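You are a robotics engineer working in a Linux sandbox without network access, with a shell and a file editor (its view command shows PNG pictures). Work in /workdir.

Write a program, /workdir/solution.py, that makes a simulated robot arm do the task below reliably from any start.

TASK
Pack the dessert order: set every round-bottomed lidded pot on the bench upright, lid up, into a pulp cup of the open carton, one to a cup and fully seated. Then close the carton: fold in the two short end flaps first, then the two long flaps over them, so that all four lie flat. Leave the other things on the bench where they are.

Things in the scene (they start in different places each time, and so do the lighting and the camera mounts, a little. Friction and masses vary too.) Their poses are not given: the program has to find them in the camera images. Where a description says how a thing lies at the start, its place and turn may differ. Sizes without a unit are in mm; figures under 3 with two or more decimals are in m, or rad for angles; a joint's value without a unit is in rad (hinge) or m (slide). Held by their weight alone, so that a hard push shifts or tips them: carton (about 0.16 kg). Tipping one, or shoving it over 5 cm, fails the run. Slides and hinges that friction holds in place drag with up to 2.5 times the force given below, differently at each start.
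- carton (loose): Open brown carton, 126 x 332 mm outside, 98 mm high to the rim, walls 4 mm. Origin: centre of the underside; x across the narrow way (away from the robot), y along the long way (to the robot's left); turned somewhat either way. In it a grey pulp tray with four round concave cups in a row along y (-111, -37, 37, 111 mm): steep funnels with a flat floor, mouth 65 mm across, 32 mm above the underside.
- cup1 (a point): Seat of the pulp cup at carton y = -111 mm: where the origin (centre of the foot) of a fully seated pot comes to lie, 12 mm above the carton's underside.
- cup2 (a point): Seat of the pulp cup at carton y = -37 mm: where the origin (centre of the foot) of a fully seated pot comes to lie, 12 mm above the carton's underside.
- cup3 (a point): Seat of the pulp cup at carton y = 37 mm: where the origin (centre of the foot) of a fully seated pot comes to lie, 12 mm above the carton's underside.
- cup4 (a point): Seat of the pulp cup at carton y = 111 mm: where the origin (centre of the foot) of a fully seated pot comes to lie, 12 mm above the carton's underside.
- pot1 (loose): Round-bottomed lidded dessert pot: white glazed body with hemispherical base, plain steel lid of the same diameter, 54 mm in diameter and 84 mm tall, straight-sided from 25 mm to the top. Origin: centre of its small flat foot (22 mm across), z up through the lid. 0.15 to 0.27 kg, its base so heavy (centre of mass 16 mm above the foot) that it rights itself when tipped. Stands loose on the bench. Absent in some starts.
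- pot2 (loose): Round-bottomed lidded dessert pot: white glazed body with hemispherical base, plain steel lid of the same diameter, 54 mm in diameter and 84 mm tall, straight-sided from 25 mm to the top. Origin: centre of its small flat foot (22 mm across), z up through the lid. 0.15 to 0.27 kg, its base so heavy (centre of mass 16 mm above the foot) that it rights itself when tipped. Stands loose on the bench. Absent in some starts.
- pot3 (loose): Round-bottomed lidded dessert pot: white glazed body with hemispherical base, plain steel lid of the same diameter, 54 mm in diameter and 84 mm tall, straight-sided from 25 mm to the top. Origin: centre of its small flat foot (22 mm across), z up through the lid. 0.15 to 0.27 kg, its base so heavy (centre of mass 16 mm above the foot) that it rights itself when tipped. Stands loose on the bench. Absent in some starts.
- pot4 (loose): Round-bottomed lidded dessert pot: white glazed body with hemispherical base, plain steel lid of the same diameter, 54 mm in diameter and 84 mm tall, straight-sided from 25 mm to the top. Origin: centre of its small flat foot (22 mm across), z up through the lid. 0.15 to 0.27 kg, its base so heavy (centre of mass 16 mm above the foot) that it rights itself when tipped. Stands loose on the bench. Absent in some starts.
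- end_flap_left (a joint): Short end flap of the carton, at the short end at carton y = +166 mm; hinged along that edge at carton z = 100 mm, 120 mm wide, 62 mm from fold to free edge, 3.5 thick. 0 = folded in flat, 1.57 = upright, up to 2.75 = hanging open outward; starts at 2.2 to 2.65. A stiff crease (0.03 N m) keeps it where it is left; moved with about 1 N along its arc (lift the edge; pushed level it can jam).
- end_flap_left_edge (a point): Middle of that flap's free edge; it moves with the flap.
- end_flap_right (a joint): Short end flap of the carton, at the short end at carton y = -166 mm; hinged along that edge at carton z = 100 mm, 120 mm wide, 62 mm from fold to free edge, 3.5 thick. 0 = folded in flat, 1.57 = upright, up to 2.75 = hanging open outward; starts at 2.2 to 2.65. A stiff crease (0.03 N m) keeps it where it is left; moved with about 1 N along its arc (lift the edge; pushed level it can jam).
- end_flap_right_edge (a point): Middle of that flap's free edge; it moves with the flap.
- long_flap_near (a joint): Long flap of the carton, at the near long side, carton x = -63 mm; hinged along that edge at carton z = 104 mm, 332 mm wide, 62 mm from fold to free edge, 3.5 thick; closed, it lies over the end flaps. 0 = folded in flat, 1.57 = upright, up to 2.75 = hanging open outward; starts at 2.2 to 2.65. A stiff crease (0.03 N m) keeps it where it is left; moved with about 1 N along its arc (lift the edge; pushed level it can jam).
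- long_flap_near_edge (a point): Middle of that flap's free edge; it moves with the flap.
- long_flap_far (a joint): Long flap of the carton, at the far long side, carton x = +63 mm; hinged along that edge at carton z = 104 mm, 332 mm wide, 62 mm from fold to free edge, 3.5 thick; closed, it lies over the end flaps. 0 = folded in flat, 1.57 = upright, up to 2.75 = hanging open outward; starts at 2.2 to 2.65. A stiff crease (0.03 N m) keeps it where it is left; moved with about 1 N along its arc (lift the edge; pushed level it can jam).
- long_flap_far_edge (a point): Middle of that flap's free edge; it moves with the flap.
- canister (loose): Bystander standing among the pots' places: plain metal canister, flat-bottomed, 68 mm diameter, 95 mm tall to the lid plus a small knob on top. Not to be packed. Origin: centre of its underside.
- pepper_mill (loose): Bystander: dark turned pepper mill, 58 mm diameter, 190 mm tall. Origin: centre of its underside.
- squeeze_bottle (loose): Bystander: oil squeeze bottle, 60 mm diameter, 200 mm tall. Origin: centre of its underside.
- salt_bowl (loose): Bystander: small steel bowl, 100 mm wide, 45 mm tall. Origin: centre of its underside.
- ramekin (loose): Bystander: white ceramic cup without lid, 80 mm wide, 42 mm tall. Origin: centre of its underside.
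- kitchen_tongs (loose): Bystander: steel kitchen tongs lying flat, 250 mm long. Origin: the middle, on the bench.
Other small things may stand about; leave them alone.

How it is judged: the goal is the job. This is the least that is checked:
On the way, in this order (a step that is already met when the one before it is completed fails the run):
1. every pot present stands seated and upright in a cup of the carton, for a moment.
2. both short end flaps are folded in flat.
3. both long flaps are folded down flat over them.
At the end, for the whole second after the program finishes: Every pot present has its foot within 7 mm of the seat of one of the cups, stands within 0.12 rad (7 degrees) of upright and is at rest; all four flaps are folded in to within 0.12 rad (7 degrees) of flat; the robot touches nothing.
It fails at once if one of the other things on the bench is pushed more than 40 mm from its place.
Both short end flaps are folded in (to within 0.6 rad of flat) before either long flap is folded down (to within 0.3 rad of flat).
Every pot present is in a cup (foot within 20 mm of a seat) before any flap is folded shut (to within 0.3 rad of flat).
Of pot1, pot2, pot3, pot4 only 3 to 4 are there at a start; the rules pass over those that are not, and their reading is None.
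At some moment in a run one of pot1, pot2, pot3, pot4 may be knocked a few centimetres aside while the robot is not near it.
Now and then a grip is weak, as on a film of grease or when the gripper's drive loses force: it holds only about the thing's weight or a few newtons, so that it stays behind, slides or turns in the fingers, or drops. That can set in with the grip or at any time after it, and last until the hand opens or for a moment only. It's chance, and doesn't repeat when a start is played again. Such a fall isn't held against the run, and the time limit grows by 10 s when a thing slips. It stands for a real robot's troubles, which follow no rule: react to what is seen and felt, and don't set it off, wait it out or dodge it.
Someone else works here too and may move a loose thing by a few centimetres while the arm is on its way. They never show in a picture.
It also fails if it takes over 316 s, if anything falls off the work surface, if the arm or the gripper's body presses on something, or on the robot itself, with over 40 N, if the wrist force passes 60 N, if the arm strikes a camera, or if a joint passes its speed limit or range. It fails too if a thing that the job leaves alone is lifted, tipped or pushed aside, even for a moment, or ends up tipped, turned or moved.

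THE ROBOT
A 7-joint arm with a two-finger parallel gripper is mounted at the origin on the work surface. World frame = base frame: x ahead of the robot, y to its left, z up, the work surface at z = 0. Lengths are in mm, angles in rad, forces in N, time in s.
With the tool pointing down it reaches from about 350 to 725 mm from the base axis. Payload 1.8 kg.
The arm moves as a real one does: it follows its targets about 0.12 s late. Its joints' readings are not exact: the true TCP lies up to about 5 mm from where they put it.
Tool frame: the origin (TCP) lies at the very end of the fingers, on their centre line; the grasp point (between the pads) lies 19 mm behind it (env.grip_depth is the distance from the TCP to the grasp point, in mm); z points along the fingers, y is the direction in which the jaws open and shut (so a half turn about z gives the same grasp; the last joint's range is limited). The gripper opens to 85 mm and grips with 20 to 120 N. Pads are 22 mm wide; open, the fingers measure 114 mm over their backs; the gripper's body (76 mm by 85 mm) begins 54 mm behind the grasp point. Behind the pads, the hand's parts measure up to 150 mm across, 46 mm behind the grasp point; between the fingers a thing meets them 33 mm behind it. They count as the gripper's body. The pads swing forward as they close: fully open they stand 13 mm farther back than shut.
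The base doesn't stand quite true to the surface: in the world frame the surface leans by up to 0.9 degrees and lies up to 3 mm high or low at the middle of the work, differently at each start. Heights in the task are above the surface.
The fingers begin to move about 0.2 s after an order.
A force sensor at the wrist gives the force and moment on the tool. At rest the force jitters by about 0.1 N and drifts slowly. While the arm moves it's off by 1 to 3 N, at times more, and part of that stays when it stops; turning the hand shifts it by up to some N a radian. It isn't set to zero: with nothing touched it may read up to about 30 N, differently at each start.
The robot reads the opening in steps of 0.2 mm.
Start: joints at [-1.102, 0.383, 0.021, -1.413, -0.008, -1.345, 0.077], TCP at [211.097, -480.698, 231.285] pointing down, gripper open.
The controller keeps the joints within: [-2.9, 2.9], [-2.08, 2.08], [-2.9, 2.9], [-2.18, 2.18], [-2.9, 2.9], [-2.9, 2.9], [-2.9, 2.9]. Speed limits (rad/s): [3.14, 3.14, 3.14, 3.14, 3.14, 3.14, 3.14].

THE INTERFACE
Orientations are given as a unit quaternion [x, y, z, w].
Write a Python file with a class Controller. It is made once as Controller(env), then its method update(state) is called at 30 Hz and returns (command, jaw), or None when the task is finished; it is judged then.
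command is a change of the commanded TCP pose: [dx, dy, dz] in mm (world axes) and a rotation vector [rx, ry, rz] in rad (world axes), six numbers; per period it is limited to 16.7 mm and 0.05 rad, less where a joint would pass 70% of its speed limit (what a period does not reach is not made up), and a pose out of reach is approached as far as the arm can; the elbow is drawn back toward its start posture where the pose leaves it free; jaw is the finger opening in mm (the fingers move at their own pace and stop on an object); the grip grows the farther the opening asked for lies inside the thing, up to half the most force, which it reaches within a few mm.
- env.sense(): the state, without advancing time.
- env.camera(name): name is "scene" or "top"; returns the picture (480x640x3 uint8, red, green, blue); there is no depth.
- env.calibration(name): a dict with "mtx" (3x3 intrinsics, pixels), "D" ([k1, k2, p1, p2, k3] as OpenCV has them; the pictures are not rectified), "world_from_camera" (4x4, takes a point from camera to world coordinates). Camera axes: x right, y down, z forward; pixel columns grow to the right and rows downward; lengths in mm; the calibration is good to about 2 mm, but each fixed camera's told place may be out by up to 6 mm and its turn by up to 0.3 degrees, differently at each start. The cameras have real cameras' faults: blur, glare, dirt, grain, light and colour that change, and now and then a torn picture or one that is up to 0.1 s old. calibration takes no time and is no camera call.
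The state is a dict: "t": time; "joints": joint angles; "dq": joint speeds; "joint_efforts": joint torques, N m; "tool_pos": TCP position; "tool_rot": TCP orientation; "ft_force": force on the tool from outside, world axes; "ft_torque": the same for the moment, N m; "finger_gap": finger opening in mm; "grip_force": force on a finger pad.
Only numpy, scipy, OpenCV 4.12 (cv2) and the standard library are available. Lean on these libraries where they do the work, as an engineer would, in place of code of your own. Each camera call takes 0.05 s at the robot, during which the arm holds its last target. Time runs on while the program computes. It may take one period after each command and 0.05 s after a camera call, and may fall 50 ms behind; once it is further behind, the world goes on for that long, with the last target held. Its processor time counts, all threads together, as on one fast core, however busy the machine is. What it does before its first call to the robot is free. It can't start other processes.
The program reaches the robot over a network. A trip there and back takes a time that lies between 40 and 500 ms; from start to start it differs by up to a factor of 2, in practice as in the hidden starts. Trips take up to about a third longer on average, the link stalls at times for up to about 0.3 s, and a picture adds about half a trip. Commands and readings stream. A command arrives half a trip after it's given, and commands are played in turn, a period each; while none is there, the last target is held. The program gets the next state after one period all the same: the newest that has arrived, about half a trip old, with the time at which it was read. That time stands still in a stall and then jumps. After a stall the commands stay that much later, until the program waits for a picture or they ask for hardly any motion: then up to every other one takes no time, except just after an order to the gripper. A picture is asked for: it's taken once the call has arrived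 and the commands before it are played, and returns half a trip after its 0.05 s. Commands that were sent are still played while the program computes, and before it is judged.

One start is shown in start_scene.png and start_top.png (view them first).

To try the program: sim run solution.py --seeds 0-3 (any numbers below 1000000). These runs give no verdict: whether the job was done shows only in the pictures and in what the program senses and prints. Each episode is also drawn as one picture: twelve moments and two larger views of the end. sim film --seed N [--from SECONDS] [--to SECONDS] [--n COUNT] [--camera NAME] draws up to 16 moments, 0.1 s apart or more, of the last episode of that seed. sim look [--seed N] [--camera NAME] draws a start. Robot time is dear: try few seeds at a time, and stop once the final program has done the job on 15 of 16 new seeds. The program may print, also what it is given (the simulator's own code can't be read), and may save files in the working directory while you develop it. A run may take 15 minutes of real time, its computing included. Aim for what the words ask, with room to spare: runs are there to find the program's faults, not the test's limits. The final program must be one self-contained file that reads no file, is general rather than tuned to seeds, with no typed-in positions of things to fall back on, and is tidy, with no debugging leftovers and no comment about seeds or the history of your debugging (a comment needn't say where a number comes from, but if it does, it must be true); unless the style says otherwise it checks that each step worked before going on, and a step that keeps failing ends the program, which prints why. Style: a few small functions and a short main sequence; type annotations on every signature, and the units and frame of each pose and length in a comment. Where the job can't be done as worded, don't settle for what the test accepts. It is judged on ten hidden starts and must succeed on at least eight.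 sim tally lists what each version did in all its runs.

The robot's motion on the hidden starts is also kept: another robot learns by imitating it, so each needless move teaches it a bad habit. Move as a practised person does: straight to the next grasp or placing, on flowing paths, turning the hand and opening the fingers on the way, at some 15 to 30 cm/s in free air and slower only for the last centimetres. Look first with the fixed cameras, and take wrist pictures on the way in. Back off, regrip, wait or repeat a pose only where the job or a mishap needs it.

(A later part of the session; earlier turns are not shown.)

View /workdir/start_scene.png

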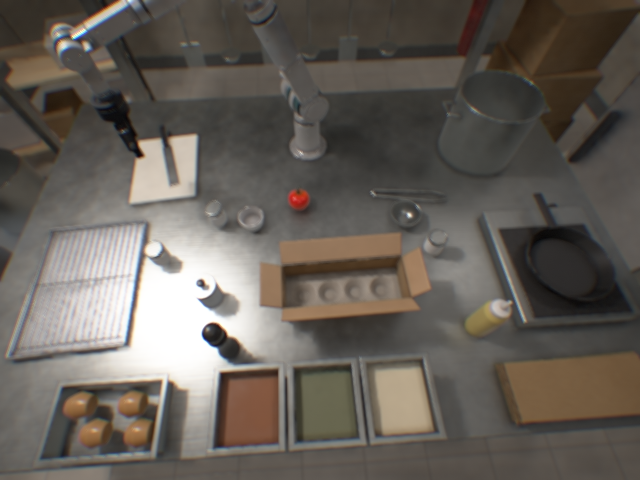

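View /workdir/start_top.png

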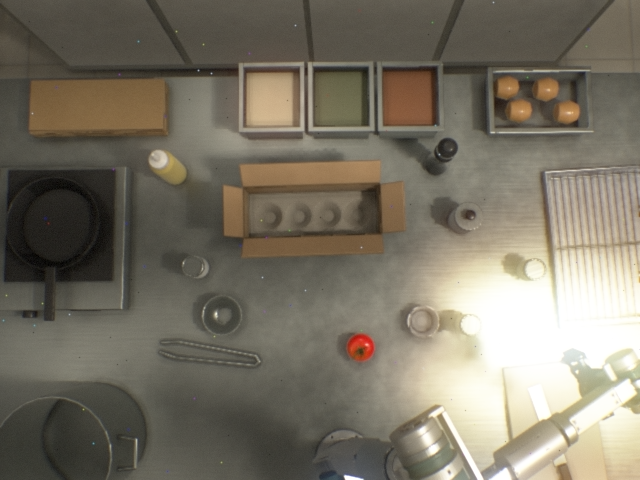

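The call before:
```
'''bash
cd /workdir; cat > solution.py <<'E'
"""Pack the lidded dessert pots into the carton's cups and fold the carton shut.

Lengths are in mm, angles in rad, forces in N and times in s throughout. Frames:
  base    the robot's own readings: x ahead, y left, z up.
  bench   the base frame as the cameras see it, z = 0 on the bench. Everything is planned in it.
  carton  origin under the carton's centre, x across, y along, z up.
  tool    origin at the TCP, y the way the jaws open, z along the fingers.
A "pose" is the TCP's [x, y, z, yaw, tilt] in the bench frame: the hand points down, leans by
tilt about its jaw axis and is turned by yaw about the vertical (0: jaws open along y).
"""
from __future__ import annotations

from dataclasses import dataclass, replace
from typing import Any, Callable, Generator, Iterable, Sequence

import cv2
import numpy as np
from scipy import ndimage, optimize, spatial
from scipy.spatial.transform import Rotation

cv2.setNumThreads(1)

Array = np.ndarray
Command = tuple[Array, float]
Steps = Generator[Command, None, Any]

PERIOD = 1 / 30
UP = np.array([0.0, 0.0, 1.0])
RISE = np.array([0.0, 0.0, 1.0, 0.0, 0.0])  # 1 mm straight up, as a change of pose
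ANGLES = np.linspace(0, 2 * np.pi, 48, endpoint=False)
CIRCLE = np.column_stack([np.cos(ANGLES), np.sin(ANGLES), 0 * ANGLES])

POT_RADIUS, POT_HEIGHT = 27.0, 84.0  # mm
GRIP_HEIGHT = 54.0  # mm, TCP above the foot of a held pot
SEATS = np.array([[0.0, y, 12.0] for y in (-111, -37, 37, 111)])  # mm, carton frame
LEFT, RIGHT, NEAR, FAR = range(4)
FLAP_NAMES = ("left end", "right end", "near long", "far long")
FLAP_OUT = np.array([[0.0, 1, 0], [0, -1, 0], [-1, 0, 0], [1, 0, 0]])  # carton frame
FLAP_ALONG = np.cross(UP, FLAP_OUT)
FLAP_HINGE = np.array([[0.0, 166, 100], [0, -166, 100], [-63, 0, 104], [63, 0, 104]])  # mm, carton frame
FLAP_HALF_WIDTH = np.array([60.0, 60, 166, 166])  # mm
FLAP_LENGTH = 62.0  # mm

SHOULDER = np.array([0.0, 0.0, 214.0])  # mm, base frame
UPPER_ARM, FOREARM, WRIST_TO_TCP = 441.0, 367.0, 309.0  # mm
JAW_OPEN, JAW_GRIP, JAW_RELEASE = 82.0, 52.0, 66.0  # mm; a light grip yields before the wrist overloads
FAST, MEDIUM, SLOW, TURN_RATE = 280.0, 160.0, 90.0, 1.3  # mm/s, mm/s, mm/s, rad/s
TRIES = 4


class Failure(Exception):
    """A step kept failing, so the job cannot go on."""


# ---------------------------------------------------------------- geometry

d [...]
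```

View /workdir/pics/m0.png

```text
0 0.68 [11.  0.  0.] 4 [284. 228. 352. 110.] R [585. 482. 547. 564.] [ 79.  28.  81. 129. 333.]
1 0.83 [  9.   3. 518.] 4 [116. 183.  75. 134.] R [617. 489. 650. 529.] [ 51.  27.  78. 127. 318.]
2 0.83 [7. 8. 0.] 4 [162. 146. 249. 139.] R [625. 455. 440. 617.] [ 48.  27.  80. 127. 268.]
3 0.86 [  7.   0. 302.] 4 [215. 194. 352.  18.] R [527. 618. 626. 517.] [ 39.  23.  70. 112. 287.]
4 0.82 [3. 4. 0.] 4 [169. 253. 345. 430.] R [700. 447. 624. 641.] [ 42.  23.  69. 106. 304.]
5 0.77 [3. 3. 3.] 4 [129. 214. 148. 288.] R [517. 531. 640. 639.] [ 42.  23.  69. 110. 337.]
6 0.84 [4. 7. 4.] 2 [256. 138.] R [626. 440.] [ 41.  23.  69. 112. 243.]
7 0.85 [6. 3. 3.] 4 [335. 317. 237.  76.] R [455. 522. 568. 492.] [ 39.  23.  69. 109. 307.]
8 0.9 [3. 3. 0.] 4 [345. 203. 374.  78.] R [578. 632. 682. 505.] [ 39.  23.  67. 107. 328.]
9 0.88 [18.  4.  0.] 4 [241. 130.  84. 102.] R [563. 509. 697. 615.] [ 53.  26.  78. 128. 330.]
10 0.86 [  7.   4. 627.] 4 [106. 257. 163.  24.] R [587. 609. 479. 642.] [ 46.  26.  77. 122. 317.]
11 0.85 [3. 0. 3.] 4 [407. 101. 323. 297.] R [690. 444. 482. 675.] [ 42.  27.  80. 126. 352.]
12 0.85 [3. 3. 6.] 4 [188. 211. 133.  88.] R [517. 466. 567. 555.] [ 43.  27.  80. 125. 381.]
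13 0.82 [641.   4.   0.] 3 [158. 186. 337.] R [554. 564. 665.] [ 45.  27.  80. 127. 300.]
14 0.84 [6. 4. 3.] 3 [346. 170.  84.] R [691. 554. 660.] [ 43.  27.  81. 127. 413.]
15 0.78 [7. 3. 0.] 3 [188. 314. 259.] R [587. 593. 484.] [ 44.  27.  82. 128. 345.]
16 0.79 [7. 3. 0.] 3 [115. 175. 254.] R [511. 493. 598.] [ 45.  27.  81. 129. 324.]
17 0.81 [12.  0.  0.] 4 [253. 198. 249. -57.] R [464. 636. 516. 515.] [ 43.  27.  82. 125. 309.]
18 0.83 [7. 3. 0.] 4 [216. 396. 412.  62.] R [523. 695. 598. 609.] [ 45.  27.  81. 127. 315.]
19 0.83 [3. 3. 0.] 4 [332. 255. 138.  81.] R [593. 603. 684. 487.] [ 38.  20.  66. 123. 367.]
20 0.88 [7. 4. 3.] 4 [272. 340. 149.  80.] R [527. 650. 705. 645.] [ 36.  21.  68. 105. 323.]
21 0.79 [12.  3.  0.] 4 [318. 335. 306. 182.] R [702. 453. 586. 544.] [ 47.  25.  75. 120. 347.]
22 0.83 [  7.   3. 496.] 4 [287. 130. 334. 455.] R [614. 470. 572. 653.] [ 36.  23.  67. 110. 313.]
23 0.76 [  0.   3. 426.] 4 [272. 111. 242. 345.] R [587. 558. 470. 534.] [ 42.  23.  68. 106. 247.]
24 0.73 [  7.   3. 628.] 3 [117. 132. 364.] R [662. 680. 616.] [ 43.  23.  71. 108. 328.]
25 0.88 [0. 3. 3.] 3 [172. 246. 348.] R [537. 681. 710.] [ 37.  23.  69. 106. 256.]
26 0.87 [4. 3. 0.] 4 [213. 370. 288. 198.] R [623. 635. 640. 665.] [ 49.  27.  79. 127. 351.]
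27 0.84 [7. 3. 3.] 4 [229. 377. 158. 149.] R [596. 633. 632. 522.] [ 50.  27.  81. 125. 375.]
28 0.79 [  3.   0. 603.] 4 [308. 316. 308. 157.] R [680. 608. 484. 428.] [ 47.  27.  81. 130. 343.]
29 0.73 [22.  0.  0.] 4 [150. 250. 425. 325.] R [489. 611. 546. 670.] [ 49.  27.  80. 128. 310.]
30 0.82 [  4.   0. 769.] 4 [206. 106. 241. 191.] R [448. 582. 679. 720.] [ 46.  27.  80. 126. 401.]
31 0.86 [6. 0. 0.] 3 [317. 122. 177.] R [594. 488. 573.] [ 49.  27.  81. 127. 264.]
32 0.77 [6. 4. 0.] 4 [333. 318. 388. 194.] R [696. 492. 596. 421.] [ 45.  27.  82. 130. 325.]
33 0.89 [9. 3. 0.] 4 [209. 216. 167. 198.] R [708. 468. 585. 283.] [ 45.  26.  80. 124. 303.]
34 0.88 [  3.   0. 265.] 4 [244. 241. 362. 135.] R [628. 543. 650. 511.] [ 38.  20.  67.  97. 345.]
35 0.88 [3. 0. 4.] 4 [ 89. 189. 115.  22.] R [425. 604. 600. 652.] [ 44.  20.  74. 135. 309.]
36 0.87 [7. 4. 3.] 4 [139. 258.  71.  19.] R [532. 619. 582. 538.] [ 43.  25.  76. 106. 248.]
37 0.8 [3. 4. 3.] 3 [340.  99. 180.] R [640. 694. 588.] [ 42.  22.  70. 105. 315.]
38 0.88 [8. 4. 0.] 4 [212. 145. 225. 150.] R [611. 448. 540. 464.] [ 42.  23.  70. 108. 339.]
39 0.8 [4. 0. 3.] 4 [301. 265. 175.  23.] R [520. 715. 663. 608.] [ 39.  23.  69. 108. 250.]
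40 0.88 [692.   7.   4.] 4 [180. 188. 244.  81.] R [585. 506. 426. 638.] [ 40.  23.  69. 107. 349.]
41 0.83 [4. 3. 3.] 4 [289. 224. 274. -56.] R [537. 509. 646. 584.] [ 51.  27.  81. 126. 324.]
42 0.9 [  4.   3. 554.] 4 [145. 159. 148. 293.] R [602. 664. 549. 694.] [ 47.  27.  81. 127. 293.]
43 0.82 [  6.   6. 520.] 4 [251. 267. 228. 259.] R [543. 437. 666. 694.] [ 50.  28.  81. 132. 329.]
44 0.88 [482.   4. 461.] 4 [217.  74. 101.  18.] R [579. 560. 700. 630.] [ 48.  27.  81. 127. 326.]
45 0.79 [4. 0. 3.] 4 [112. 221. 266. -52.] R [525. 583. 554. 562.] [ 48.  27.  80. 127. 382.]
46 0.89 [4. 3. 3.] 4 [168. 170. 276. 177.] R [560. 525. 570. 285.] [ 48.  28.  81. 128. 340.]
47 0.84 [612.   4.   3.] 4 [321. 222. 249. 194.] R [539. 693. 545. 606.] [ 49.  28.  82. 128. 296.]
48 0.73 [  3.  11. 717.] 4 [418. 122. 392.  19.] R [544. 528. 722. 490.] [ 53.  28.  85. 130. 432.]
49 0.82 [  6.   0. 458.] 4 [ 83. 227. 321. 324.] R [642. 537. 454. 553.] [ 50.  28.  83. 129. 357.]
50 0.82 [4. 0. 0.] 4 [219. 343. 154. 171.] R [436. 692. 571. 591.] [ 53.  27.  81. 129. 396.]
51 0.74 [  9.   4. 161.] 3 [282. 209.  76.] R [682. 474. 570.] [ 49.  27.  80. 127. 330.]
52 0.87 [0. 3. 4.] 4 [250. 187. 380.  18.] R [611. 485. 648. 606.] [ 47.  27.  81. 125. 379.]
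53 0.82 [  4.   4. 218.] 4 [267. 409. 327.  77.] R [494. 639. 590. 667.] [ 48.  27.  81. 126. 339.]
54 0.87 [3. 0. 0.] 3 [135. 360. 275.] R [627. 719. 430.] [ 49.  27.  82. 115. 319.]
55 0.89 [7. 4. 0.] 4 [118. 207. 188. 189.] R [647. 651. 497. 522.] [ 48.  29.  87. 117. 275.]
56 0.83 [8. 3. 0.] 4 [108. 129. 266. 223.] R [637. 606. 566. 654.] [ 36.  21.  67. 118. 335.]
57 0.79 [6. 3. 0.] 4 [182. 369. 232. 165.] R [474. 641. 684. 468.] [ 48.  21.  67.  97. 352.]
58 0.81 [8. 3. 0.] 3 [129. 421. 329.] R [579. 648. 655.] [ 46.  25.  74. 118. 269.]
59 0.82 [652.   4. 470.] 4 [ 97. 268. 163. 382.] R [585. 597. 566. 648.] [ 43.  23.  69. 109. 266.]
```

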